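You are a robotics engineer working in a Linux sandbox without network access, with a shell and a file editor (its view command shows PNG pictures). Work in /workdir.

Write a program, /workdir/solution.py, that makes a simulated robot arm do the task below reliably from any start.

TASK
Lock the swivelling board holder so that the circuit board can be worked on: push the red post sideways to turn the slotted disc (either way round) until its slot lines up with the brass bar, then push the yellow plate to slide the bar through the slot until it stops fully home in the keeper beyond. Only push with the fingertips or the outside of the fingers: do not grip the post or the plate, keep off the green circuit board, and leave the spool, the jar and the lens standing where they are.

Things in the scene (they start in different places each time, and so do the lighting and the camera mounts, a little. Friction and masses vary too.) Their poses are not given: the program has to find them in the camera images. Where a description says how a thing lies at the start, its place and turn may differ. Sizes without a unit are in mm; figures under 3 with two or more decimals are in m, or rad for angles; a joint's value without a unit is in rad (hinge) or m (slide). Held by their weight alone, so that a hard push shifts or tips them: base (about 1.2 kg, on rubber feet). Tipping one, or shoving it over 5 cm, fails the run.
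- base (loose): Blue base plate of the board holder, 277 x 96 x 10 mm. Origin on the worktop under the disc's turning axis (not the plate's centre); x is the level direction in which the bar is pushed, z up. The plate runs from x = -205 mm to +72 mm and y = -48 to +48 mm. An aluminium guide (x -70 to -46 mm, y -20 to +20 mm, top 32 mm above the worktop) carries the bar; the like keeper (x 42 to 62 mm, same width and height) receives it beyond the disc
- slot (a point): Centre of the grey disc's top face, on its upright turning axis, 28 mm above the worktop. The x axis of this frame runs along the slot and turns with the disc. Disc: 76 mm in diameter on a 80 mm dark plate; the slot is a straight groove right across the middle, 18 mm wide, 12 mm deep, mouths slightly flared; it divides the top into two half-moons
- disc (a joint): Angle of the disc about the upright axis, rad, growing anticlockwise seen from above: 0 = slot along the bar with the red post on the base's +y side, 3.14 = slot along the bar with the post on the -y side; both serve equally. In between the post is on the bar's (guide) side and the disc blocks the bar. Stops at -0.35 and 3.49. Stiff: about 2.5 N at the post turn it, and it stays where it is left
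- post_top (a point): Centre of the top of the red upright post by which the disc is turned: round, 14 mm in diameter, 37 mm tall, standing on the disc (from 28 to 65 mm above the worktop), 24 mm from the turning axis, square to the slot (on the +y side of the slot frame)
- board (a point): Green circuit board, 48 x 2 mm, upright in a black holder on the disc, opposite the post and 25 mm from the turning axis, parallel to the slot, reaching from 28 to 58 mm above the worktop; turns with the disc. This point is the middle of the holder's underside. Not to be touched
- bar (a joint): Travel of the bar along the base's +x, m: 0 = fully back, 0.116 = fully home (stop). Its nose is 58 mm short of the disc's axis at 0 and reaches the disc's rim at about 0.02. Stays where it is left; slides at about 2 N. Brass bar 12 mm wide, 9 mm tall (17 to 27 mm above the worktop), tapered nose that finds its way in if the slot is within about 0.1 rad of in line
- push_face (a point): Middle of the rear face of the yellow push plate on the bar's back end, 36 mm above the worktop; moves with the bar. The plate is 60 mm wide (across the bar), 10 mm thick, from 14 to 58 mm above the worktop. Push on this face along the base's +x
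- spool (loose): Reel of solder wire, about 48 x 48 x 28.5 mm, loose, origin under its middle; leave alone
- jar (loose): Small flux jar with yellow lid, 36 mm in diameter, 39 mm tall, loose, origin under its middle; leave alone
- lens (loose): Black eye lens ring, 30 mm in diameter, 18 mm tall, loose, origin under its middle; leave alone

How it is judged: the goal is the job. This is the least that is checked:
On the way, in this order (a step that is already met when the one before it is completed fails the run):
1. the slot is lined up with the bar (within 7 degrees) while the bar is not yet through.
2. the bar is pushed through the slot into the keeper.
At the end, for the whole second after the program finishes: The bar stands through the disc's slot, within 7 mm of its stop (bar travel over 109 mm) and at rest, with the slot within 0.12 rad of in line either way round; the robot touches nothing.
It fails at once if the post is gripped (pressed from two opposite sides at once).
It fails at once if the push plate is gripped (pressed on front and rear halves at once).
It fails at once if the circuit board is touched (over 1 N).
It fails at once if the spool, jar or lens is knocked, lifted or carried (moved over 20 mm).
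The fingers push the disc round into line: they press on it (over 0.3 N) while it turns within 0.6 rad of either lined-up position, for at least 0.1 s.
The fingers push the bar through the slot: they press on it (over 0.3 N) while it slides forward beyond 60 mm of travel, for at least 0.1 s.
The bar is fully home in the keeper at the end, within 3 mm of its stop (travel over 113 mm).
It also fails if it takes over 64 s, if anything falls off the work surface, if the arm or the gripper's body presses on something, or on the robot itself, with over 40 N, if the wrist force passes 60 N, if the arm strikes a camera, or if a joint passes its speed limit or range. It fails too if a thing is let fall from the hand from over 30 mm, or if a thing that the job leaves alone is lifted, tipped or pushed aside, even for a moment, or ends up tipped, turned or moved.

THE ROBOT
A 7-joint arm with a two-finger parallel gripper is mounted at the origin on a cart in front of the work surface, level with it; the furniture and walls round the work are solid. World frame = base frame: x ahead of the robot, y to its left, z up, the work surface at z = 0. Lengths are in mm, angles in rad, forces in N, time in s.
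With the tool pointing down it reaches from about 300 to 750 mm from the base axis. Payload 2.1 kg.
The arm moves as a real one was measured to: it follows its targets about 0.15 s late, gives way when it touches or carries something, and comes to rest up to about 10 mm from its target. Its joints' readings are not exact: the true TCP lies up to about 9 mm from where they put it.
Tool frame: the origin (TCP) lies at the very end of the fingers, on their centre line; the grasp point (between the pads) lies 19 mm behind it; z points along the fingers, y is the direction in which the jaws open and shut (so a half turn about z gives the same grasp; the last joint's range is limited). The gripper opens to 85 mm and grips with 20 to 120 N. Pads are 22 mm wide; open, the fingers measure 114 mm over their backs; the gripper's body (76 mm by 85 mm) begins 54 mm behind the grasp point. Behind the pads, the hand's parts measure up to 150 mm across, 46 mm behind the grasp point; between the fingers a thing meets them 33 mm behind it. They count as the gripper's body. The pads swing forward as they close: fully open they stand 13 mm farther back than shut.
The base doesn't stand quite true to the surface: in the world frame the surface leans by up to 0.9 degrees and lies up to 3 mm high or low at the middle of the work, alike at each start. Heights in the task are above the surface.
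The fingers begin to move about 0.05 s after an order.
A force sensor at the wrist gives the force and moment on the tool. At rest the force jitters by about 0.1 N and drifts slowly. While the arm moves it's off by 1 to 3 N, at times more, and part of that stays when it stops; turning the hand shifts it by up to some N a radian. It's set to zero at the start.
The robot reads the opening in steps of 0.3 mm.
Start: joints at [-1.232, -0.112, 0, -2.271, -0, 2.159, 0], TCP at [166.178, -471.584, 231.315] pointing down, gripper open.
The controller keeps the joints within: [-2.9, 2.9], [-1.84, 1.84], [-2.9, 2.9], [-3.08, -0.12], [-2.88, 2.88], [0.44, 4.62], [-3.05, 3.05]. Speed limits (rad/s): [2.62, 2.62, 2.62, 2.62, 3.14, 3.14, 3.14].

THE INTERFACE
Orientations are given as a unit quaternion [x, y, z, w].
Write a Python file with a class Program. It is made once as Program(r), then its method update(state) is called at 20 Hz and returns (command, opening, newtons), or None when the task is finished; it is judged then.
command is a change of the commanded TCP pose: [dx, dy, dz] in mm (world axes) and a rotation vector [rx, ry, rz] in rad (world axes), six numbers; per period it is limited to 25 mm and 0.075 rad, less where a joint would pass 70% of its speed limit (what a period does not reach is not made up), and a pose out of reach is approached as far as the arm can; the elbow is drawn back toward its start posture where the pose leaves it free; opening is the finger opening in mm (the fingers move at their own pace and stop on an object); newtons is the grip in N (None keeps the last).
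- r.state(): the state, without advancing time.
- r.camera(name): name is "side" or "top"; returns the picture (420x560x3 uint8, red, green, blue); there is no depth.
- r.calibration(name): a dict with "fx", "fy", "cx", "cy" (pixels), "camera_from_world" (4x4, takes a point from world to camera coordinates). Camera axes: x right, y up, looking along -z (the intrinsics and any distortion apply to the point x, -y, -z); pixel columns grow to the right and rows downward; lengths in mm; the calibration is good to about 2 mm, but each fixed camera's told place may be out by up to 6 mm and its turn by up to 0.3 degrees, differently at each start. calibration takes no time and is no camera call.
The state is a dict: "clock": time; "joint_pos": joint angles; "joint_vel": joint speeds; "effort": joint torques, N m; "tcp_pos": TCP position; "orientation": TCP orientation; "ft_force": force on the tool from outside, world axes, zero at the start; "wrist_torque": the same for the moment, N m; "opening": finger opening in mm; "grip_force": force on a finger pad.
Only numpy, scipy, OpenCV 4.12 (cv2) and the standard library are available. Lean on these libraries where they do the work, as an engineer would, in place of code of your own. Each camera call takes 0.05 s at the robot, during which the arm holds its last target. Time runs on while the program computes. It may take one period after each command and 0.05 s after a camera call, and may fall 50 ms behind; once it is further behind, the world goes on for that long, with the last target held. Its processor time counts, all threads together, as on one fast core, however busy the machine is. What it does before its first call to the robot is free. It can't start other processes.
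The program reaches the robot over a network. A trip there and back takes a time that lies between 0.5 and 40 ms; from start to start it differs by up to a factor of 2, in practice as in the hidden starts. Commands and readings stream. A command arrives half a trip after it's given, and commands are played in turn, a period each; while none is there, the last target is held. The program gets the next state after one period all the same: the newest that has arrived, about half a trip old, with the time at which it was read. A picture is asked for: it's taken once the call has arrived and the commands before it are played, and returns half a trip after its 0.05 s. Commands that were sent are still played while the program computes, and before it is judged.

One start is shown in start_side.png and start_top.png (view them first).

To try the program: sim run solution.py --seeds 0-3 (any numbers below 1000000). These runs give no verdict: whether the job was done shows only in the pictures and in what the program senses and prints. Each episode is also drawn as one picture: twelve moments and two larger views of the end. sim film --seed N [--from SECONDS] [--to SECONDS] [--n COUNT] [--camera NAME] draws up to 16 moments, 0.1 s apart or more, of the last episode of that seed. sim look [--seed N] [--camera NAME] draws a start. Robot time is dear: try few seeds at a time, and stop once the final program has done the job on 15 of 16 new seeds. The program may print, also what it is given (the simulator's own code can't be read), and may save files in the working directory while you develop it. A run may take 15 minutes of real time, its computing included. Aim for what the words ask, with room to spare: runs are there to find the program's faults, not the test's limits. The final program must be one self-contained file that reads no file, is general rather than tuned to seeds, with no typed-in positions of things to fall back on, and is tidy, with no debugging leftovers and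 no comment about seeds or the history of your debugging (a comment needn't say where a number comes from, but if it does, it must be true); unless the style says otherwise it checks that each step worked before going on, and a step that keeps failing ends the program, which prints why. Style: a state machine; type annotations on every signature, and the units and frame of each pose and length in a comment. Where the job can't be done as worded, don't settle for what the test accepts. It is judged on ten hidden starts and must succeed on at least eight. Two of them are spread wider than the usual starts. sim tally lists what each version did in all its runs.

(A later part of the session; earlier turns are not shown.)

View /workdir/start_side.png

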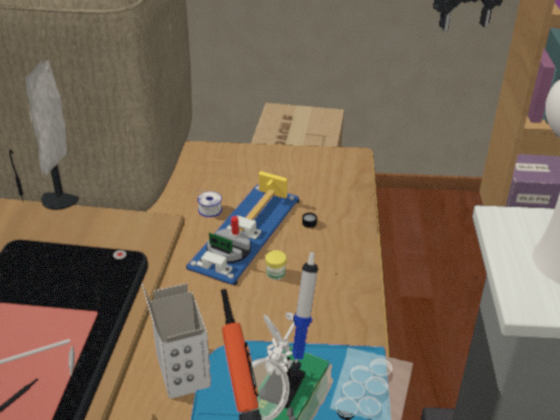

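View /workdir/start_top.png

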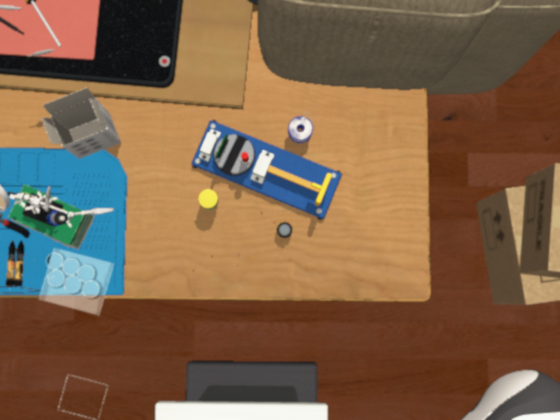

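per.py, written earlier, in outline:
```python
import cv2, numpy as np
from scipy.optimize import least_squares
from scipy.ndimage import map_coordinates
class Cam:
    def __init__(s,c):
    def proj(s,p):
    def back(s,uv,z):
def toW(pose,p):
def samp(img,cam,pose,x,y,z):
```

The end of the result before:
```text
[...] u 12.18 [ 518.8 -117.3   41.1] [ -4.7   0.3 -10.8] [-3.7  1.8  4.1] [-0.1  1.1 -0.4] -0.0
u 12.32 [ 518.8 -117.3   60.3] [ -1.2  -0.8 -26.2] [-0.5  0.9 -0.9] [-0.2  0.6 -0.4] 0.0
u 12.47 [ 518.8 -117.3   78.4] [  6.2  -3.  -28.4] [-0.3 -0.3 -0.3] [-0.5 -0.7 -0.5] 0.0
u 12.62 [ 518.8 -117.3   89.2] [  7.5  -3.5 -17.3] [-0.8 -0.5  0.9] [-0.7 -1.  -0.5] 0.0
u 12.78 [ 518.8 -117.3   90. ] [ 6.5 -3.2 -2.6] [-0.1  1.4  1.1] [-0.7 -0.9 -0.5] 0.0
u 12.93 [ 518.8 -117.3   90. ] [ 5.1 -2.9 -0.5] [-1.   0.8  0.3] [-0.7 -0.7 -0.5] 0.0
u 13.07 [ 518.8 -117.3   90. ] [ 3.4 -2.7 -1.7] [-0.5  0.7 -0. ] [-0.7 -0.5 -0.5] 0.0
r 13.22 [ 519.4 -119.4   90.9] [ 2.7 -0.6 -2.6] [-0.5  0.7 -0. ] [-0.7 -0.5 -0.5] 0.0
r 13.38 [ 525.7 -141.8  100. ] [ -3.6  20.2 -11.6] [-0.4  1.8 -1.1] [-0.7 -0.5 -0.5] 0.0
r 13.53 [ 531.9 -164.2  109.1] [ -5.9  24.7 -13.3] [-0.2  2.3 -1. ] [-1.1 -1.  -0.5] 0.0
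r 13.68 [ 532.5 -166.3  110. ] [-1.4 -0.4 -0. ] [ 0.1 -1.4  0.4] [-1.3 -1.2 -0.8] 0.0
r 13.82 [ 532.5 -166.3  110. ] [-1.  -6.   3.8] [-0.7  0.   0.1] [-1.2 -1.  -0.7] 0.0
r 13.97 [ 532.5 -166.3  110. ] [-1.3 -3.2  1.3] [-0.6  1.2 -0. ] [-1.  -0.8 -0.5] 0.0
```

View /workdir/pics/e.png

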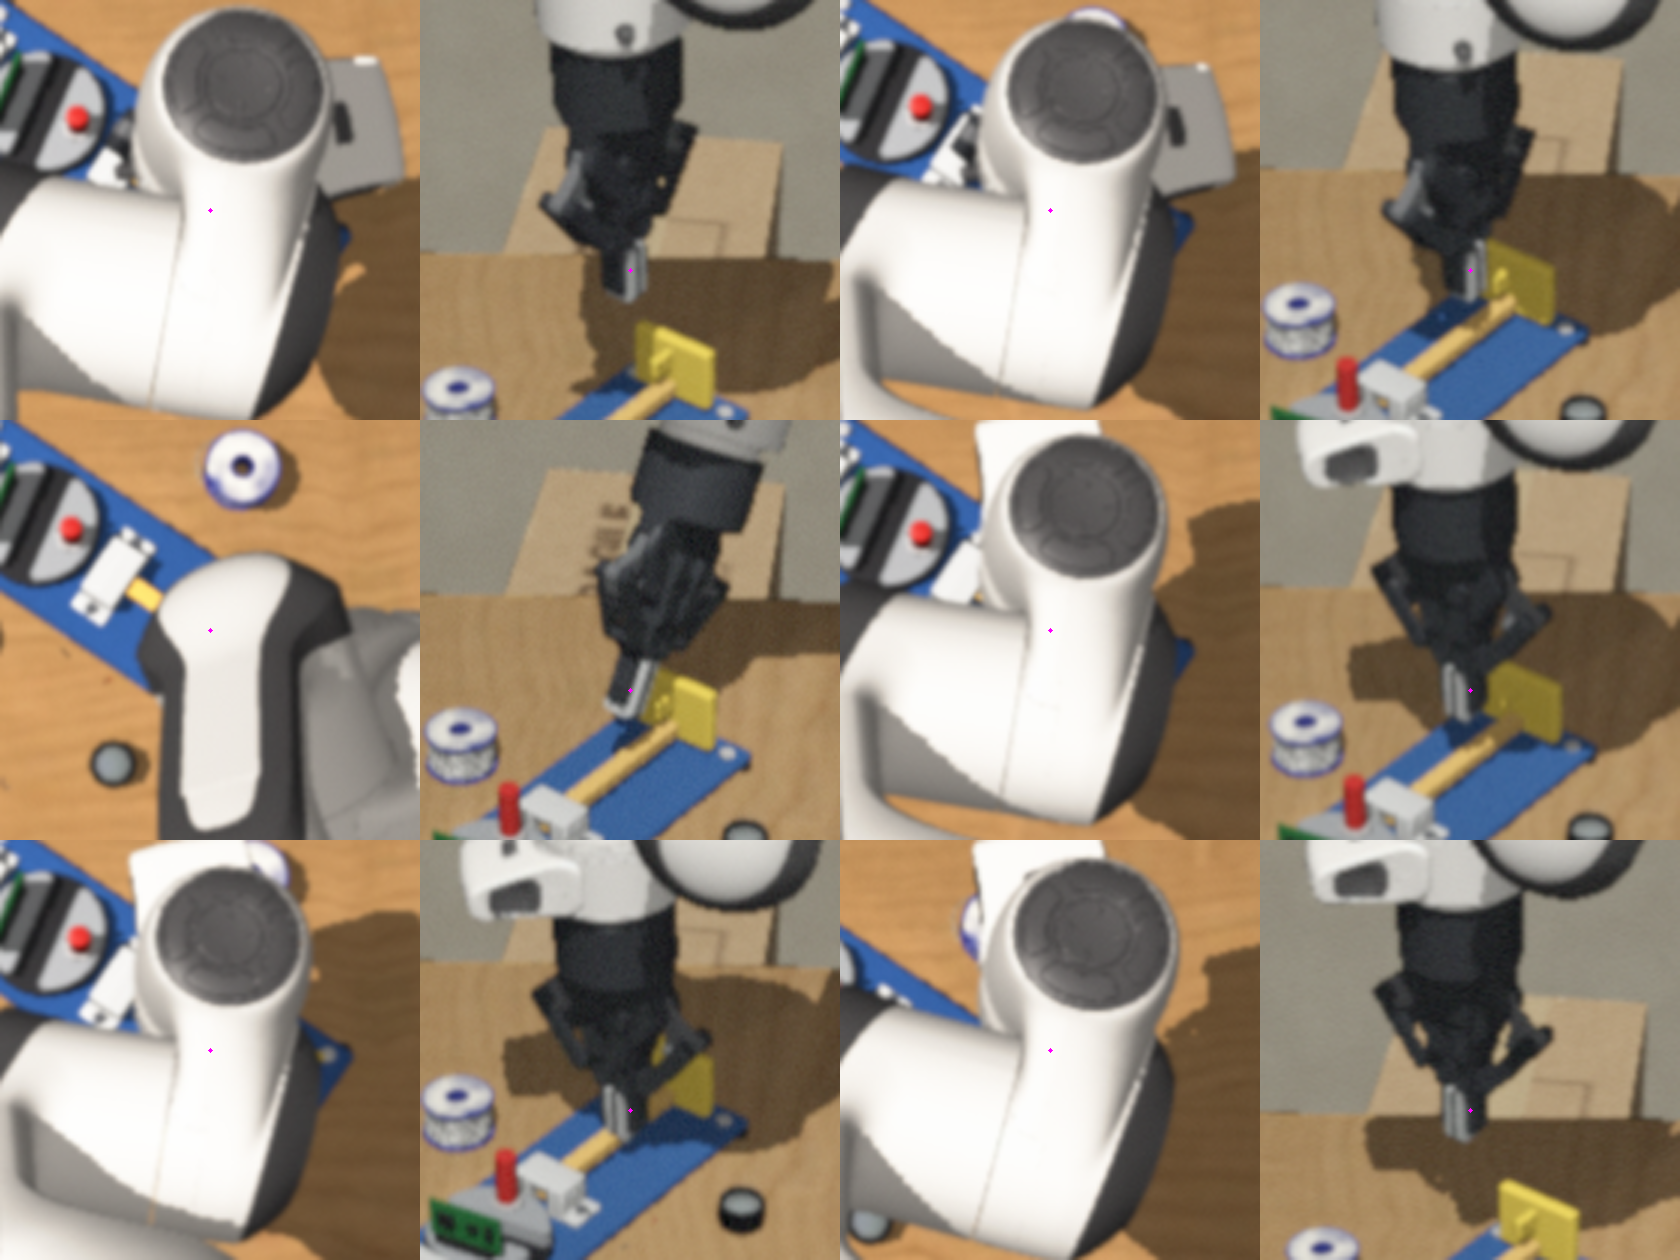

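```bash
cd /workdir; cat > tri.py <<'E'
import pickle,numpy as np,cv2
from per import *
np.set_printoptions(precision=1,suppress=True)
def tri(a,b,u,v):
    X=cv2.triangulatePoints(a.P,b.P,np.array(u,float)[:,None],np.array(v,float)[:,None])[:,0];X=X[:3]/X[3]
    return X,a.proj(X)-u,b.proj(X)-v
d=pickle.load(open('data/seed0.pkl','rb'));a,b=Cam(d['top_cal']),Cam(d['side_cal'])
print('iron',tri(a,b,(99,209),(298,254)))
print('grater',tri(a,b,(93,118),(190,290)), tri(a,b,(67,86),(155,290)))
print('sofa foot side', b.back([160,185],0), b.back([130,205],0), b.back([174,141],0), 'top',a.back([300,72],0),a.back([420,75],0))
for i in range(12):
    d=pickle.load(open(f'data/seed{i}.pkl','rb'));a,b=Cam(d['top_cal']),Cam(d['side_cal'])
    pose,_=coarse(d['top'][0],a); o=[]
    for cam,im,z in((a,d['top'][0],52),(b,d['side'][0],48)):
        f=im.astype(float);red=f[...,0]-np.maximum(f[...,1],f[...,2])*1.45
        c=cam.proj([pose[0],pose[1],50]);yy,xx=np.indices(red.shape)
        m=(red>5)&(np.hypot(xx-c[0],yy-c[1])<24)
        o.append(cam.back([xx[m].mean(),yy[m].mean()],z))
    print(i,o[0],o[1]-o[0])
E
python3 tri.py
```

View /workdir/pics/film_13_2.png

```text
iron (array([476.4, 217.4, 180.6]), array([-0.3,  4.6]), array([-5.4, -0.7]))
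grater (array([635. , 240.6, 129. ]), array([0.1, 6.3]), array([-7.6, -1.5])) (array([679.3, 275.6, 163.4]), array([0.2, 8.4]), array([-10.4,  -2.3]))
sofa foot side [ 754.8 -185.6] [ 802.2 -118.2] [ 751.9 -349.8] top [ 756.8 -121. ] [ 746.5 -349.3]
0 [546.9  91.2] [ 2.7 -9.9]
1 [ 556.6 -157.4] [-6.3 14.3]
2 [582.9 -38.4] [ 1.4 11.2]
3 [532.6 -26.3] [-0.1 -1.9]
4 [608.9 -81.3] [7.2 1.5]
5 [508.4 -23. ] [0.8 0.7]
6 [569.5   8.3] [-0.1  2.7]
7 [598.1 -65.6] [-0.5 -0.8]
8 [556.3   1. ] [ -1.2 -13.5]
9 [608.6 -19.5] [-5.8 14.2]
10 [517.9  95.8] [-0.4  4.9]
11 [533.4  15.3] [17.5 -2.3]
```

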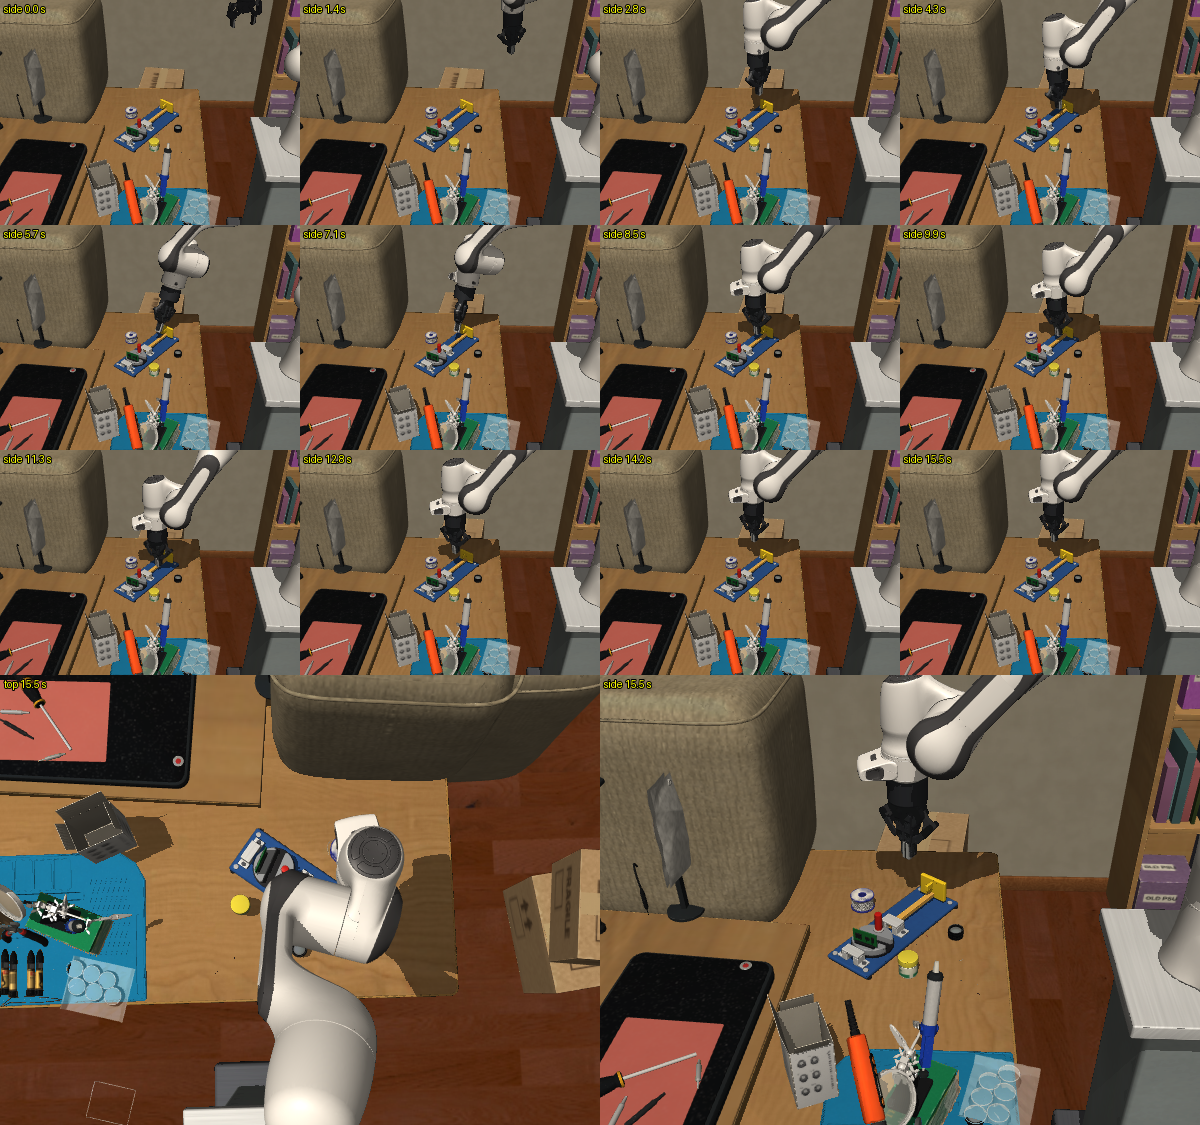

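```bash
cd /workdir; cat > tri2.py <<'E'
exec(open('tri.py').read().split("d=pickle")[0])
d=pickle.load(open('data/seed2.pkl','rb'));a,b=Cam(d['top_cal']),Cam(d['side_cal'])
k=560/600
for u,v in [((279,6),(660-600,725-675)),((290,12),(735-600,721-675)),((400,26),(770-600,690-675))]:
    print(tri(a,b,np.array(u)*k,np.array(v)*k))
for z in (0,100,200,300,400): print(z,a.back(np.array([[400,104],[400,26]])*k,z))
E
python3 tri2.py
cat > solution.py <<'E'
"""Lock the swivelling board holder: turn its disc into line, then slide the bar home.

The top camera finds the holder and checks each push; the shut fingers do the pushing.
The camera and the arm disagree by up to a finger's width, so a light touch on the plate
and one on the post measure that offset before the disc is turned.

Lengths are in mm, angles in rad, forces in N and times in s. Frames:
  world   the robot's base frame, z up, worktop at z = 0.
  holder  origin on the worktop under the disc's axis, x along the bar's travel, z up.
"""
from __future__ import annotations

from collections import deque
from dataclasses import dataclass
from enum import Enum, auto
from typing import Any, Callable, Generator, Optional

import cv2
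import numpy as np
from scipy.optimize import least_squares
from scipy.spatial.transform import Rotation

Array = np.ndarray

# The holder (mm, holder frame).
BASE_REAR, BASE_FRONT, BASE_HALF_WIDTH, BASE_TOP = -205.0, 72.0, 48.0, 10.0
DISC_TOP, SLOT_HALF_WIDTH = 28.0, 9.0
POST_ORBIT, POST_RADIUS, POST_TOP = 24.0, 7.0, 65.0
PLATE_THICKNESS, PLATE_TOP = 10.0, 58.0
PLATE_HOME = -80.0  # x of the plate's rear face with the bar at its stop
BAR_STROKE = 116.0

# The shut fingers (mm; heights are those of the TCP above the worktop).
FINGER_BACK = 7.5  # from the TCP to the back of either finger, along tool y
TRAVEL_Z, POST_PUSH_Z, PLATE_PUSH_Z = 95.0, 48.0, 40.0
BLIND_GAP = 22.0  # stand-off from a part whose offset is not yet known
KNOWN_GAP = 12.0  # stand-off from a part that has been touched
LOOKOUT_RADIUS, LOOKOUT_Z = 480.0, 110.0  # world: distance from the robot's axis, height
LOOKOUT_SWING = 0.62  # rad, clockwise from the disc about the robot's axis

# Speeds (mm/s, rad/s) and forces (N).
TRAVEL_SPEED, NEAR_SPEED, TOUCH_SPEED, TURN_RATE = 330.0, 90.0, 14.0, 1.4
TOUCH_FORCE = 1.1  # less than it takes to move the disc or the bar
BLOCKED_FORCE = 7.0
GRIP_FORCE = 20.0

PERIOD = 0.05  # s
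ARM_LAG = 3  # periods by which the arm trails its target
IN_LINE = 0.05  # rad, slot error that is accepted
HOME_TOLERANCE = 2.5  # mm, as the camera measures it
DEADLINE = 62.0  # s


class StepFailed(Exception):
    """A step did not work; the message says why."""


def unit(angle: float) -> Array:
    """The level unit vector (x, y) at an angle from x."""
    return np.array([np.cos(angle), np.sin(angle)])


def wrap(angle: float, period: float = 2 * np.pi) -> float:
    """The equivalent of an angle that lies nearest to zero."""
    return (angle + period / 2) % period - period / 2


@dataclass(frozen=True)
class Frame:
    """A level frame: its origin (mm, world x and y) and its yaw (rad, from world x)."""

    x: float
    y: float
    yaw: float

    def to_world(self, points: Array) -> Array:
        """Points (..., 2) in mm, from this frame to the world."""
        return np.asarray(points) @ self._axes() + (self.x, self.y)

    def from_world(self, points: Array) -> Array:
        """Points (..., 2) in mm, from the world to this frame."""
        return (np.asarray(points) - (self.x, self.y)) @ self._axes().T

    def _axes(self) -> Array:
        return np.array([unit(self.yaw), unit(self.yaw + np.pi / 2)])


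# ---------------------------------------------------------------------------- vision


class View:
    """One picture from a calibrated camera."""

    def __init__(self, image: Array, calibration: dict[str, Any]) -> None:
        self.image = image
        self.red, self.green, self.blue = cv2.split(image.astype(np.float32))
        extrinsic = np.asarray(calibration["camera_from_world"])
        intrinsic = np.array([[calibration["fx"], 0, calibration["cx"]],
                              [0, calibration["fy"], calibration["cy"]], [0, 0, 1]])
        self.projection = intrinsic @ np.diag([1, -1, -1]) @ extrinsic[:3]
        self.centre = np.linalg.inv(extrinsic)[:3, 3]  # mm, world

    def _homography(self, z: float) -> Array:
        """From world (x, y) at height z (mm) to pixels."""
        return np.c_[self.projection[:, :2], self.projection[:, 2] * z + self.projection[:, 3]]

    def locate(self, pixels: Array, z: float) -> Array:
        """World (x, y) in mm of pixels (n, 2) that show things at height z (mm)."""
        return cv2.perspectiveTransform(pixels[None].astype(float),
                                        np.linalg.inv(self._homography(z)))[0]

    def sample(self, channel: Array, frame: Frame, points: Array, z: float) -> Array:
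        """A channel's values at a grid of points (n, m, 2) of a frame, at height z (mm)."""
        pixels = cv2.perspectiveTransform(frame.to_world(points), self._homography(z))
        return cv2.remap(channel, pixels.astype(np.float32), None, cv2.INTER_CUBIC)

    def find_edges(self, channel: Array, frame: Frame, points: Array, normal: Array, z: float,
                   reach: float) -> tuple[Array, Array]:
        """Where a channel falls most steeply along a normal, within reach of each point.

        Points (n, 2) are in the frame at height z (mm). Returns the edge points (mm, same
        frame) and the fall at each (grey levels per mm).
        """
        step = 0.25  # mm
        offsets = np.arange(-reach, reach + step / 2, step)
        profiles = self.sample(channel, frame, points[:, None] + offsets[:, None] * normal, z)
        fall = -np.gradient(cv2.GaussianBlur(profiles, (0, 1), 3.0), step, axis=1)
        steepest = fall.max(axis=1)
        peak = np.clip(fall - 0.6 * steepest[:, None], 0, None)
        peak[np.abs(offsets - offsets[fall.argmax(axis=1), None]) > 3.0] = 0
        shift = peak @ offsets / (peak.sum(axis=1) + 1e-9)
        return points + shift[:, None] * normal, steepest


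def grid(xs: Array, ys: Array) -> Array:
    """All points (x, y), shaped (len(xs), len(ys), 2)."""
    return np.stack(np.meshgrid(xs, ys, indexing="ij"), axis=-1).astype(float)


def spot_holder(view: View) -> Frame:
    """A rough holder frame, from the blue patch that has the size of the base plate."""
    blue = cv2.inRange(cv2.cvtColor(view.image, cv2.COLOR_RGB2HSV), (104, 70, 45), (124, 255, 255))
    blue = cv2.morphologyEx(blue, cv2.MORPH_CLOSE, np.ones((3, 3), np.uint8))
    candidates = []
    for contour in cv2.findContours(blue, cv2.RETR_EXTERNAL, cv2.CHAIN_APPROX_NONE)[0]:
        if len(contour) < 100:
            continue
        outline = view.locate(contour[:, 0], BASE_TOP).astype(np.float32)
        middle, (length, width), degrees = cv2.minAreaRect(outline)
        if length < width:
            length, width, degrees = width, length, degrees + 90
        misfit = abs(length - (BASE_FRONT - BASE_REAR)) + abs(width - 2 * BASE_HALF_WIDTH)
        candidates.append((misfit, middle, np.radians(degrees)))
    if not candidates or min(candidates)[0] > 25:
        raise StepFailed("no blue base plate in the picture")
    _, middle, yaw = min(candidates)
    ends = [Frame(*(middle - (BASE_FRONT + BASE_REAR) / 2 * unit(a)), a)
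            for a in (wrap(yaw), wrap(yaw + np.pi))]
    # The disc's end is the one where less blue shows.
    patch = grid(np.arange(-30, 31, 2), np.arange(-30, 31, 2))
    return min(ends, key=lambda end: view.sample(view.blue - view.red, end, patch, DISC_TOP).mean())


def fit_holder(view: View, guess: Frame) -> Frame:
    """The holder frame, fitted to those parts of the base plate's edges that can be seen."""
    along, across = np.arange(BASE_REAR + 20, BASE_FRONT - 15, 3), np.arange(-30, 31, 2)
    sides = [(grid(along, [BASE_HALF_WIDTH]), unit(np.pi / 2)),
             (grid(along, [-BASE_HALF_WIDTH]), unit(-np.pi / 2)),
             (grid([BASE_FRONT], across), unit(0)), (grid([BASE_REAR], across), unit(np.pi))]
    blueness = view.blue - view.green
    found, normals, distances = [], [], []
    for points, normal in sides:
        points = points.reshape(-1, 2)
        edges, fall = view.find_edges(blueness, guess, points, normal, BASE_TOP, 7.0)
        inside = view.sample(blueness, guess, (edges - 3.5 * normal)[None], BASE_TOP)[0]
        edges = edges[(fall > 8) & (inside > 20)]
        found.append(guess.to_world(edges))
        normals.append(np.tile(normal, (len(edges), 1)))
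        distances.append(np.full(len(edges), points[0] @ normal))
    if min(len(found[0]), len(found[1]), len(found[2]) + len(found[3])) < 12:
        raise StepFailed("too little of the base plate's outline can be seen")
    found, normals, distances = map(np.concatenate, (found, normals, distances))

    def misfit(pose: Array) -> Array:
        return (Frame(*pose).from_world(found) * normals).sum(axis=1) - distances

    fit = least_squares(misfit, [guess.x, guess.y, guess.yaw], loss="soft_l1", x_scale=[1, 1, 0.01])
    if np.median(np.abs(fit.fun)) > 2.0:
        raise StepFailed("the outline does not fit the base plate")
    return Frame(*fit.x)


def measure_post(view: View, holder: Frame) -> float:
    """The disc's angle (rad, 0 = post on the holder's +y side), roughly, from the red post."""
    points = grid(np.arange(-40, 41), np.arange(-40, 41))
    redness = view.sample(view.red - np.maximum(view.green, view.blue), holder, points, POST_TOP - 6)
    redness[np.linalg.norm(points, axis=-1) > 38] = 0
    post = points[redness > max(40.0, 0.5 * redness.max())]
    if len(post) < 60 or abs(np.linalg.norm(post.mean(axis=0)) - POST_ORBIT) > 5:
        raise StepFailed("the red post cannot be seen")
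    x, y = post.mean(axis=0)
    return wrap(np.arctan2(-x, y) - np.pi / 2) + np.pi / 2


def measure_disc(view: View, holder: Frame) -> float:
    """The disc's angle (rad, 0 = post on the holder's +y side), from the slot's two edges."""
    rough = measure_post(view, holder)
    slot = Frame(holder.x, holder.y, holder.yaw + rough)
    rows = []
    for side in (1, -1):
        points = grid(np.arange(-26, 27), [side * SLOT_HALF_WIDTH])[:, 0]
        edges, rise = view.find_edges(-view.red, slot, points, np.array([0, side]), DISC_TOP, 5.0)
        rows.append(np.c_[edges, rise, np.full(len(rise), side > 0)])
    x, y, rise, post_side = np.concatenate(rows).T
    weight = np.clip(rise / np.percentile(rise, 80), 0, 1) ** 2

    def misfit(line: Array) -> Array:
        return weight * (line[0] * x + np.where(post_side, line[1], line[2]) - y)

    fit = least_squares(misfit, [0, SLOT_HALF_WIDTH, -SLOT_HALF_WIDTH], loss="soft_l1", f_scale=0.3)
    if abs(fit.x[0]) > 0.15 or np.percentile(rise, 80) < 5:
        raise StepFailed("the slot cannot be made out")
    return rough + float(np.arctan(fit.x[0]))


def measure_plate(view: View, holder: Frame) -> float:
    """The x (mm, holder frame) of the yellow plate's rear face."""
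    yellowness = np.minimum(view.red, view.green) - view.blue
    xs = np.arange(PLATE_HOME - BAR_STROKE - 4, PLATE_HOME + PLATE_THICKNESS + 8, 0.5)
    ys = np.r_[-24:-11:2, 12:25:2]  # either side of the bar
    profile = np.median(view.sample(yellowness, holder, grid(xs, ys), PLATE_TOP), axis=1)
    profile = cv2.blur(profile[None], (int(2 * PLATE_THICKNESS) + 1, 1))[0]
    middle = xs[profile.argmax()]
    # The top edge that faces away from the camera is the one with no side face below it.
    side = np.sign(middle - holder.from_world(view.centre[:2])[0])
    points = grid([middle + side * PLATE_THICKNESS / 2], ys)[0]
    edges, fall = view.find_edges(yellowness, holder, points, np.array([side, 0]), PLATE_TOP, 6.0)
    if profile.max() < 50 or np.median(fall) < 8:
        raise StepFailed("the yellow plate cannot be seen")
    return float(np.median(edges[:, 0]) - (side + 1) * PLATE_THICKNESS / 2)


# ------------------------------------------------------------------------------- arm

Motion = Generator[Array, None, None]  # yields one command per period


def pointing_down(yaw: float) -> Rotation:
    """The tool's orientation (world) with the fingers down and tool x at a yaw (rad)."""
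    return Rotation.from_euler("xz", [np.pi, yaw])


class Arm:
    """Leads the TCP along a path, fingers down, trimming out the arm's standing error."""

    def __init__(self, state: dict[str, Any]) -> None:
        self.forces: deque[Array] = deque(maxlen=8)  # N, world
        self.sense(state)
        self.goal = self.position.copy()  # mm, world: the present point of the path
        self.goal_yaw = self.yaw  # rad, world, of tool x
        self._past_goals = deque([self.goal] * ARM_LAG, maxlen=ARM_LAG)
        self._trim = np.zeros(3)  # mm, world
        self._sent = self.position.copy()  # mm, world
        self._sent_turn = Rotation.from_quat(state["orientation"])  # world

    def sense(self, state: dict[str, Any]) -> None:
        """Take in the newest readings."""
        self.position = np.array(state["tcp_pos"], float)  # mm, world
        tool_x = Rotation.from_quat(state["orientation"]).apply([1, 0, 0])
        self.yaw = float(np.arctan2(tool_x[1], tool_x[0]))  # rad, world
        self.forces.append(np.array(state["ft_force"], float))

    def steady_force(self) -> Array:
        """The force reading (N, world) of the last few periods, as a baseline."""
        return np.median(self.forces, axis=0)

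    def command(self, goal: Array, yaw: float, trim: bool = True) -> Array:
        """The command that takes the path on to a goal (mm, world) and yaw (rad, world)."""
        if trim:
            error = np.clip(self._past_goals[0] - self.position, -4, 4)
            self._trim = np.clip(self._trim + 0.15 * error, -12, 12)
        self.goal, self.goal_yaw = np.array(goal, float), yaw
        self._past_goals.append(self.goal)
        target, turn = self.goal + self._trim, pointing_down(yaw)
        change = np.r_[target - self._sent, (turn * self._sent_turn.inv()).as_rotvec()]
        self._sent, self._sent_turn = target, turn
        return change

    def let_up(self) -> Array:
        """The command that stops a push at once, by drawing the target back to the TCP."""
        self._trim[:] = 0
        self._past_goals.extend([self.position] * ARM_LAG)
        return self.command(self.position, self.goal_yaw, trim=False)

    def move(self, goal: Array, speed: float, yaw: Optional[float] = None) -> Motion:
        """Go straight to a goal (mm, world) and yaw (rad, world), at up to speed (mm/s)."""
        start, start_yaw = self.goal, self.goal_yaw
        turn = 0.0 if yaw is None else yaw - start_yaw
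        duration = 1.5 * max(np.linalg.norm(goal - start) / speed, abs(turn) / TURN_RATE, 0.15)
        for t in np.linspace(0, 1, int(duration / PERIOD) + 2)[1:]:
            share = t * t * (3 - 2 * t)
            yield self.command(start + share * (goal - start), start_yaw + share * turn,
                               trim=speed <= NEAR_SPEED)

    def settle(self, tolerance: float) -> Motion:
        """Wait until the TCP is within a tolerance (mm) of the path's end."""
        for period in range(int(3.0 / PERIOD)):
            if period >= ARM_LAG and np.linalg.norm(self.goal - self.position) < tolerance:
                return
            yield self.command(self.goal, self.goal_yaw, trim=period >= ARM_LAG)
        raise StepFailed("the arm does not reach its target")


# ------------------------------------------------------------------------------ task


class State(Enum):
    FIND_HOLDER = auto()
    TOUCH_PLATE = auto()
    TOUCH_POST = auto()
    TURN_DISC = auto()
    CHECK_DISC = auto()
    NUDGE_DISC = auto()
    PUSH_BAR = auto()
    CHECK_BAR = auto()
    DONE = auto()
    FAILED = auto()


Step = Generator[Array, None, State]  # yields commands, returns the next state
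MAX_TRIES = 5  # entries into any one state


class Program:
    """The state machine. A state that fails lifts the hand clear and is tried again."""

    def __init__(self, r: Any) -> None:
        self.robot = r
        self.calibration = r.calibration("top")
        self.arm = Arm(r.state())
        self.holder = Frame(0.0, 0.0, 0.0)  # the holder frame, once the camera has found it
        self.disc = 0.0  # rad, as last seen
        self.plate = 0.0  # mm, holder x of the plate's rear face, as last seen
        self.aim = 0.0  # rad, the lined-up angle that the disc is turned to
        self.sense = 1.0  # +1 while the disc is turned clockwise, -1 anticlockwise
        self.pushed_to: Optional[float] = None  # rad, where the arm reckons it left the disc
        # What the arm reads minus what the camera sees (mm, holder x and y), and its covariance.
        self.offset = np.zeros(2)
        self.offset_covariance = 8.0 ** 2 * np.eye(2)
        self.extra_gap = 0.0  # mm, more stand-off after the fingers have landed on a part
        self.state = State.FIND_HOLDER
        self.machine = self.run()

    def update(self, state: dict[str, Any]) -> Optional[tuple[Array, float, float]]:
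        """One period: the command, the opening (mm) and the grip (N), or None at the end."""
        self.arm.sense(state)
        if state["clock"] > DEADLINE:
            print(f"Stopped: out of time in {self.state.name}.")
            return None
        command = next(self.machine, None)
        return None if command is None else (command, 0.0, GRIP_FORCE)

    def run(self) -> Motion:
        """Run the states until the job is done or one of them keeps failing."""
        steps: dict[State, Callable[[], Step]] = {
            State.FIND_HOLDER: self.find_holder, State.TOUCH_PLATE: self.touch_plate,
            State.TOUCH_POST: self.touch_post, State.TURN_DISC: self.turn_disc,
            State.CHECK_DISC: self.check_disc, State.NUDGE_DISC: self.nudge_disc,
            State.PUSH_BAR: self.push_bar, State.CHECK_BAR: self.check_bar}
        tries = dict.fromkeys(steps, 0)
        while self.state in steps:
            tries[self.state] += 1
            if tries[self.state] > MAX_TRIES:
                print(f"Stopped: {self.state.name} has not worked in {MAX_TRIES} tries.")
                self.state = State.FAILED
                break
            try:
                self.state = yield from steps[self.state]()
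            except StepFailed as failure:
                print(f"{self.state.name} failed: {failure}.")
                yield self.arm.let_up()
                yield from self.rise()

    # States

    def find_holder(self) -> Step:
        """Find the holder, the disc's angle and the plate, from the start pose."""
        yield self.arm.command(self.arm.goal, self.arm.goal_yaw)
        view = self.look()
        self.holder = fit_holder(view, spot_holder(view))
        self.disc = measure_disc(view, self.holder)
        self.plate = measure_plate(view, self.holder)
        self.aim = 0.0 if self.disc < np.pi / 2 else np.pi
        return State.TOUCH_PLATE

    def touch_plate(self) -> Step:
        """Touch the plate's wide rear face, to learn the offset along the holder's x."""
        face = np.array([self.plate - FINGER_BACK, 0.0])
        yield from self.touch(face, 0.0, PLATE_PUSH_Z, self.hand_yaw(0.0, 0.0))
        yield from self.withdraw(0.0)
        return State.TOUCH_POST

    def touch_post(self) -> Step:
        """Touch the post from behind, to learn the rest of the offset."""
        self.sense = 1.0 if self.disc > self.aim else -1.0
        heading = self.push_heading(self.disc)
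        yaw = self.hand_yaw(self.disc, self.aim)
        yield from self.touch(self.behind_post(self.disc), heading, POST_PUSH_Z, yaw)
        clear = self.behind_post(self.disc) - 3.0 * unit(heading)
        yield from self.arm.move(self.to_arm(clear, POST_PUSH_Z), NEAR_SPEED)
        yield from self.arm.settle(3.0)
        return State.TURN_DISC

    def turn_disc(self) -> Step:
        """Follow the post's circle with the back of a finger until the slot should be in line."""
        arm = self.arm
        yaw_less_angle = arm.goal_yaw - self.disc
        start = self.disc + self.sense * self.gap_to_post(self.disc, arm.goal) / POST_ORBIT
        slack = arm.goal - self.to_arm(self.behind_post(start), POST_PUSH_Z)  # mm, world
        angle, speed, baseline = start, 0.0, arm.steady_force()
        self.pushed_to = None
        while self.sense * (angle - self.aim) > -0.4:
            to_go = self.sense * (self.reckon_disc(angle) - self.aim) * POST_ORBIT  # mm
            if to_go < 0.4:
                break
            if np.linalg.norm(arm.forces[-1] - baseline) > 1.5 * BLOCKED_FORCE:
                print("The disc resists being turned.")
                break
            speed = min(speed + 3.0, float(np.clip(2.0 * to_go, 4.0, 22.0)))
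            angle -= self.sense * speed * PERIOD / POST_ORBIT
            slack *= 0.8
            yield arm.command(self.to_arm(self.behind_post(angle), POST_PUSH_Z) + slack,
                              yaw_less_angle + angle)
        reached = [self.reckon_disc(angle)]
        yield arm.let_up()
        for command in self.withdraw(self.push_heading(angle)):
            if arm.position[2] < POST_PUSH_Z + 5:
                reached.append(self.reckon_disc(angle))
            yield command
        self.pushed_to = min(reached) if self.sense > 0 else max(reached)
        return State.CHECK_DISC

    def check_disc(self) -> Step:
        """Look at the slot, and learn from any error where the fingers really were."""
        view = yield from self.look_from_aside()
        before, self.disc = self.disc, measure_disc(view, self.holder)
        if self.pushed_to is not None:
            moved = abs(self.disc - before) > 0.02
            error = (self.disc - self.pushed_to) * POST_ORBIT  # mm, anticlockwise
            # A disc that has not moved shows only that the fingers fell short of it.
            if moved or self.sense * error > 0:
                self.offset += np.clip(error, -6, 6) * unit(self.disc)
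            self.pushed_to = None
        if abs(self.disc - self.aim) < IN_LINE:
            return State.PUSH_BAR
        return State.NUDGE_DISC if abs(self.disc - self.aim) < 0.35 else State.TOUCH_POST

    def nudge_disc(self) -> Step:
        """Bring the fingers behind the post again for a small correction, either way round."""
        self.sense = 1.0 if self.disc > self.aim else -1.0
        heading, contact = self.push_heading(self.disc), self.behind_post(self.disc)
        yield from self.descend_behind(contact, heading, KNOWN_GAP, POST_PUSH_Z,
                                       self.hand_yaw(self.disc, self.aim))
        yield from self.arm.move(self.to_arm(contact - 5.0 * unit(heading), POST_PUSH_Z), 30.0)
        return State.TURN_DISC

    def push_bar(self) -> Step:
        """Push the plate until the bar meets its stop."""
        arm = self.arm
        face = np.array([self.plate - FINGER_BACK, 0.0])
        yield from self.descend_behind(face, 0.0, KNOWN_GAP, PLATE_PUSH_Z, self.hand_yaw(0.0, 0.0))
        forward = np.r_[unit(self.holder.yaw), 0.0]
        baseline, speed = arm.steady_force(), 0.0
        while self.from_arm(arm.goal)[0] + FINGER_BACK < PLATE_HOME + 15:
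            if (baseline - arm.forces[-1]) @ forward > BLOCKED_FORCE:
                break
            to_go = PLATE_HOME - FINGER_BACK - self.from_arm(arm.position)[0]  # mm
            speed = min(speed + 4.0, float(np.clip(2.0 * (to_go - 4), 8.0, 40.0)))
            yield arm.command(arm.goal + speed * PERIOD * forward, arm.goal_yaw)
        yield arm.let_up()
        yield from self.withdraw(0.0)
        return State.CHECK_BAR

    def check_bar(self) -> Step:
        """Look at the plate: the bar is home, or was held up by the disc or on its way."""
        view = yield from self.look_from_aside()
        self.plate = measure_plate(view, self.holder)
        short = PLATE_HOME - self.plate
        if short < HOME_TOLERANCE:
            print("The bar is home.")
            return State.DONE
        print(f"The bar is {short:.1f} mm short of home.")
        return State.CHECK_DISC if short > BAR_STROKE / 2 else State.PUSH_BAR

    # Moves shared by the states

    def look(self) -> View:
        """A picture from the top camera."""
        return View(self.robot.camera("top"), self.calibration)

    def look_from_aside(self) -> Generator[Array, None, View]:
        """Swing the arm out of the camera's way, take a picture and refit the holder frame."""
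        bearing = np.arctan2(self.holder.y, self.holder.x) - LOOKOUT_SWING
        yaw = float(np.clip(self.arm.goal_yaw, bearing - 2.4, bearing + 2.4))
        yield from self.arm.move(np.r_[LOOKOUT_RADIUS * unit(bearing), LOOKOUT_Z], TRAVEL_SPEED, yaw)
        yield from self.arm.settle(15.0)
        view = self.look()
        self.holder = fit_holder(view, self.holder)
        return view

    def descend_behind(self, contact: Array, heading: float, gap: float, z: float,
                       yaw: float) -> Motion:
        """Come down to height z, a gap (mm) before a point of contact (mm, holder frame).

        The heading (rad, holder frame) is that of the push, the yaw (rad, world) the hand's.
        """
        arm = self.arm
        spot = contact - (gap + self.extra_gap) * unit(heading)
        yield from arm.move(self.to_arm(spot, TRAVEL_Z - 10), TRAVEL_SPEED, yaw)
        yield from arm.settle(4.0)
        baseline = arm.steady_force()
        for part in (arm.move(self.to_arm(spot, z), 70.0), arm.settle(3.0)):
            for command in part:
                if arm.forces[-1][2] - baseline[2] > BLOCKED_FORCE:
                    self.extra_gap += 6.0
                    raise StepFailed("the fingers came down on something")
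                yield command

    def touch(self, contact: Array, heading: float, z: float, yaw: float) -> Motion:
        """Feel for a point of contact (mm, holder frame) at height z and refine the offset.

        The heading (rad, holder frame) is that of the approach, the yaw (rad, world) the hand's.
        """
        arm = self.arm
        yield from self.descend_behind(contact, heading, BLIND_GAP, z, yaw)
        normal, forward = unit(heading), np.r_[unit(self.holder.yaw + heading), 0.0]
        while True:
            beyond = (self.from_arm(arm.position) - contact) @ normal  # mm
            if (arm.steady_force() - arm.forces[-1]) @ forward > TOUCH_FORCE:
                break
            if (self.from_arm(arm.goal) - contact) @ normal > BLIND_GAP:
                raise StepFailed("the fingers felt nothing")
            yield arm.command(arm.goal + TOUCH_SPEED * PERIOD * forward, yaw)
        yield arm.let_up()
        # Kalman update, with a touch good to about 1 mm.
        gain = self.offset_covariance @ normal / (normal @ self.offset_covariance @ normal + 1.0)
        self.offset += gain * beyond
        self.offset_covariance -= np.outer(gain, normal @ self.offset_covariance)

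    def withdraw(self, heading: float) -> Motion:
        """Back away from a push along a heading (rad, holder frame), then rise."""
        back = -KNOWN_GAP * np.r_[unit(self.holder.yaw + heading), 0.0]
        yield from self.arm.move(self.arm.goal + back, NEAR_SPEED)
        yield from self.arm.settle(5.0)
        yield from self.rise()

    def rise(self) -> Motion:
        """Go straight up until the fingers are clear of everything on the holder."""
        height = max(TRAVEL_Z, self.arm.goal[2])
        yield from self.arm.move(np.r_[self.arm.goal[:2], height], 2 * NEAR_SPEED)
        for _ in range(ARM_LAG):
            yield self.arm.command(self.arm.goal, self.arm.goal_yaw, trim=False)

    # Geometry

    def to_arm(self, point: Array, z: float) -> Array:
        """What the arm reads (mm, world) with its TCP at a point (mm, holder frame), height z."""
        return np.r_[self.holder.to_world(point + self.offset), z]

    def from_arm(self, position: Array) -> Array:
        """Where the TCP is (mm, holder x and y) when the arm reads a position (mm, world)."""
        return self.holder.from_world(position[:2]) - self.offset

    def push_heading(self, angle: float) -> float:
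        """The direction (rad, holder frame) in which the post is pushed at a disc angle."""
        return angle if self.sense > 0 else angle + np.pi

    def behind_post(self, angle: float) -> Array:
        """The TCP (mm, holder x and y) with a finger's back against the post at a disc angle."""
        post = POST_ORBIT * unit(angle + np.pi / 2)
        return post - (POST_RADIUS + FINGER_BACK) * unit(self.push_heading(angle))

    def gap_to_post(self, angle: float, position: Array) -> float:
        """How far (mm) the fingers at a position (mm, world) are from the post at a disc angle."""
        return float((self.behind_post(angle) - self.from_arm(position))
                     @ unit(self.push_heading(angle)))

    def reckon_disc(self, near: float) -> float:
        """The disc angle (rad), near a given one, at which the post would meet the finger."""
        face = near + wrap(self.arm.yaw - self.holder.yaw - np.pi / 2 - near, np.pi)
        gap = self.gap_to_post(face, self.arm.position)
        return face + self.sense * float(np.arcsin(np.clip(gap / POST_ORBIT, -1, 1)))

    def hand_yaw(self, first: float, last: float) -> float:
        """The hand's yaw (rad, world) that puts a finger's back square to a push.

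        The push's heading runs from first to last (rad, holder frame, either way along it).
        Of the two yaws that serve, this is the one that keeps the last joint nearer mid-range.
        """
        bearing = np.arctan2(self.holder.y, self.holder.x)
        midway = self.holder.yaw + (first + last) / 2 - np.pi / 2
        return bearing + wrap(midway - bearing, np.pi) + (first - last) / 2
E
cat > tp.py <<'E'
import pickle,time,numpy as np,solution as S
for i in range(12):
    d=pickle.load(open(f'data/seed{i}.pkl','rb'))
    for im in d['top'][:2]:
        t=time.time();v=S.View(im,d['top_cal']);g=S.spot_holder(v);h=S.fit_holder(v,g)
        a=S.measure_post(v,h);b=S.measure_disc(v,h);p=S.measure_plate(v,h)
        print(i,'%.1f %.1f %.3f | d %.1f %.1f %.3f| post %.3f slot %.3f diff %.3f plate %.1f  t %.3f'%(h.x,h.y,h.yaw,h.x-g.x,h.y-g.y,h.yaw-g.yaw,a,b,b-a,p,time.time()-t))
E
python3 tp.py
```

```text
(array([833.8, -43.2, 355.3]), array([ -7.6, -37.2]), array([31. ,  6.6]))
(array([770.5, -67.3, 359.9]), array([-0.5, -3.7]), array([3.4, 0.9]))
(array([ 749.8, -219.5,  343.5]), array([-0.3, -2.6]), array([2.1, 0.5]))
0 [[ 727.3 -260.3]
 [ 874.6 -267.1]]
100 [[ 700.4 -247. ]
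 [ 837.1 -253.3]]
200 [[ 673.4 -233.7]
 [ 799.6 -239.5]]
300 [[ 646.5 -220.4]
 [ 762.1 -225.7]]
400 [[ 619.6 -207.1]
 [ 724.6 -212. ]]
0 562.3 109.2 1.222 | d 0.2 0.2 -0.000| post 1.217 slot 1.205 diff -0.012 plate -192.6  t 0.100
0 562.3 109.2 1.222 | d 0.3 0.2 -0.000| post 1.217 slot 1.205 diff -0.012 plate -192.6  t 0.068
1 569.5 -136.2 0.389 | d 0.5 -0.6 -0.004| post 2.186 slot 2.178 diff -0.008 plate -187.8  t 0.053
1 569.5 -136.2 0.389 | d 0.3 -0.6 -0.003| post 2.186 slot 2.179 diff -0.007 plate -187.8  t 0.038
2 592.5 -16.0 0.940 | d 0.3 0.0 -0.002| post 1.769 slot 1.768 diff -0.002 plate -189.3  t 0.036
2 592.5 -16.0 0.940 | d 0.3 0.0 -0.002| post 1.771 slot 1.767 diff -0.004 plate -189.3  t 0.039
3 550.0 -10.3 1.519 | d 0.7 -0.1 -0.002| post 0.784 slot 0.784 diff -0.001 plate -192.9  t 0.042
3 550.0 -10.3 1.519 | d 0.7 -0.1 -0.002| post 0.786 slot 0.783 diff -0.003 plate -192.9  t 0.036
4 621.2 -60.6 0.802 | d 0.3 -0.0 -0.002| post 1.792 slot 1.778 diff -0.014 plate -193.7  t 0.088
4 621.2 -60.6 0.802 | d 0.3 -0.0 -0.002| post 1.790 slot 1.778 diff -0.012 plate -193.7  t 0.045
5 531.2 -17.4 1.089 | d 0.1 -0.1 -0.001| post 0.730 slot 0.704 diff -0.026 plate -193.4  t 0.062
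5 531.3 -17.4 1.089 | d 0.1 -0.1 -0.001| post 0.729 slot 0.704 diff -0.024 plate -193.4  t 0.045
6 562.3 31.1 0.917 | d 0.3 -0.1 -0.002| post 2.523 slot 2.517 diff -0.006 plate -190.7  t 0.041
6 562.3 31.1 0.917 | d 0.3 -0.1 -0.002| post 2.523 slot 2.517 diff -0.006 plate -190.6  t 0.035
7 621.7 -62.7 0.489 | d 0.4 -0.3 -0.000| post 1.197 slot 1.182 diff -0.014 plate -187.7  t 0.052
7 621.7 -62.7 0.489 | d 0.3 -0.0 -0.000| post 1.197 slot 1.182 diff -0.014 plate -187.7  t 0.046
8 553.1 25.2 0.965 | d 0.4 -0.2 -0.000| post 2.283 slot 2.289 diff 0.006 plate -193.2  t 0.044
8 553.1 25.2 0.965 | d 0.4 -0.2 -0.000| post 2.283 slot 2.289 diff 0.006 plate -193.2  t 0.051
9 595.9 1.8 1.671 | d 0.6 0.1 -0.003| post 1.997 slot 1.991 diff -0.006 plate -187.2  t 0.058
9 595.9 1.8 1.671 | d 0.6 0.1 -0.003| post 1.995 slot 1.991 diff -0.004 plate -187.2  t 0.046
10 524.8 118.0 1.233 | d 0.2 -0.0 -0.001| post 1.596 slot 1.597 diff 0.001 plate -196.4  t 0.042
10 524.8 118.0 1.233 | d 0.2 -0.0 -0.001| post 1.596 slot 1.597 diff 0.000 plate -196.4  t 0.036
11 556.5 18.2 0.796 | d 0.4 -0.0 -0.001| post 0.897 slot 0.887 diff -0.010 plate -186.4  t 0.039
11 556.5 18.2 0.796 | d 0.4 -0.0 -0.001| post 0.897 slot 0.887 diff -0.009 plate -186.4  t 0.041
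```

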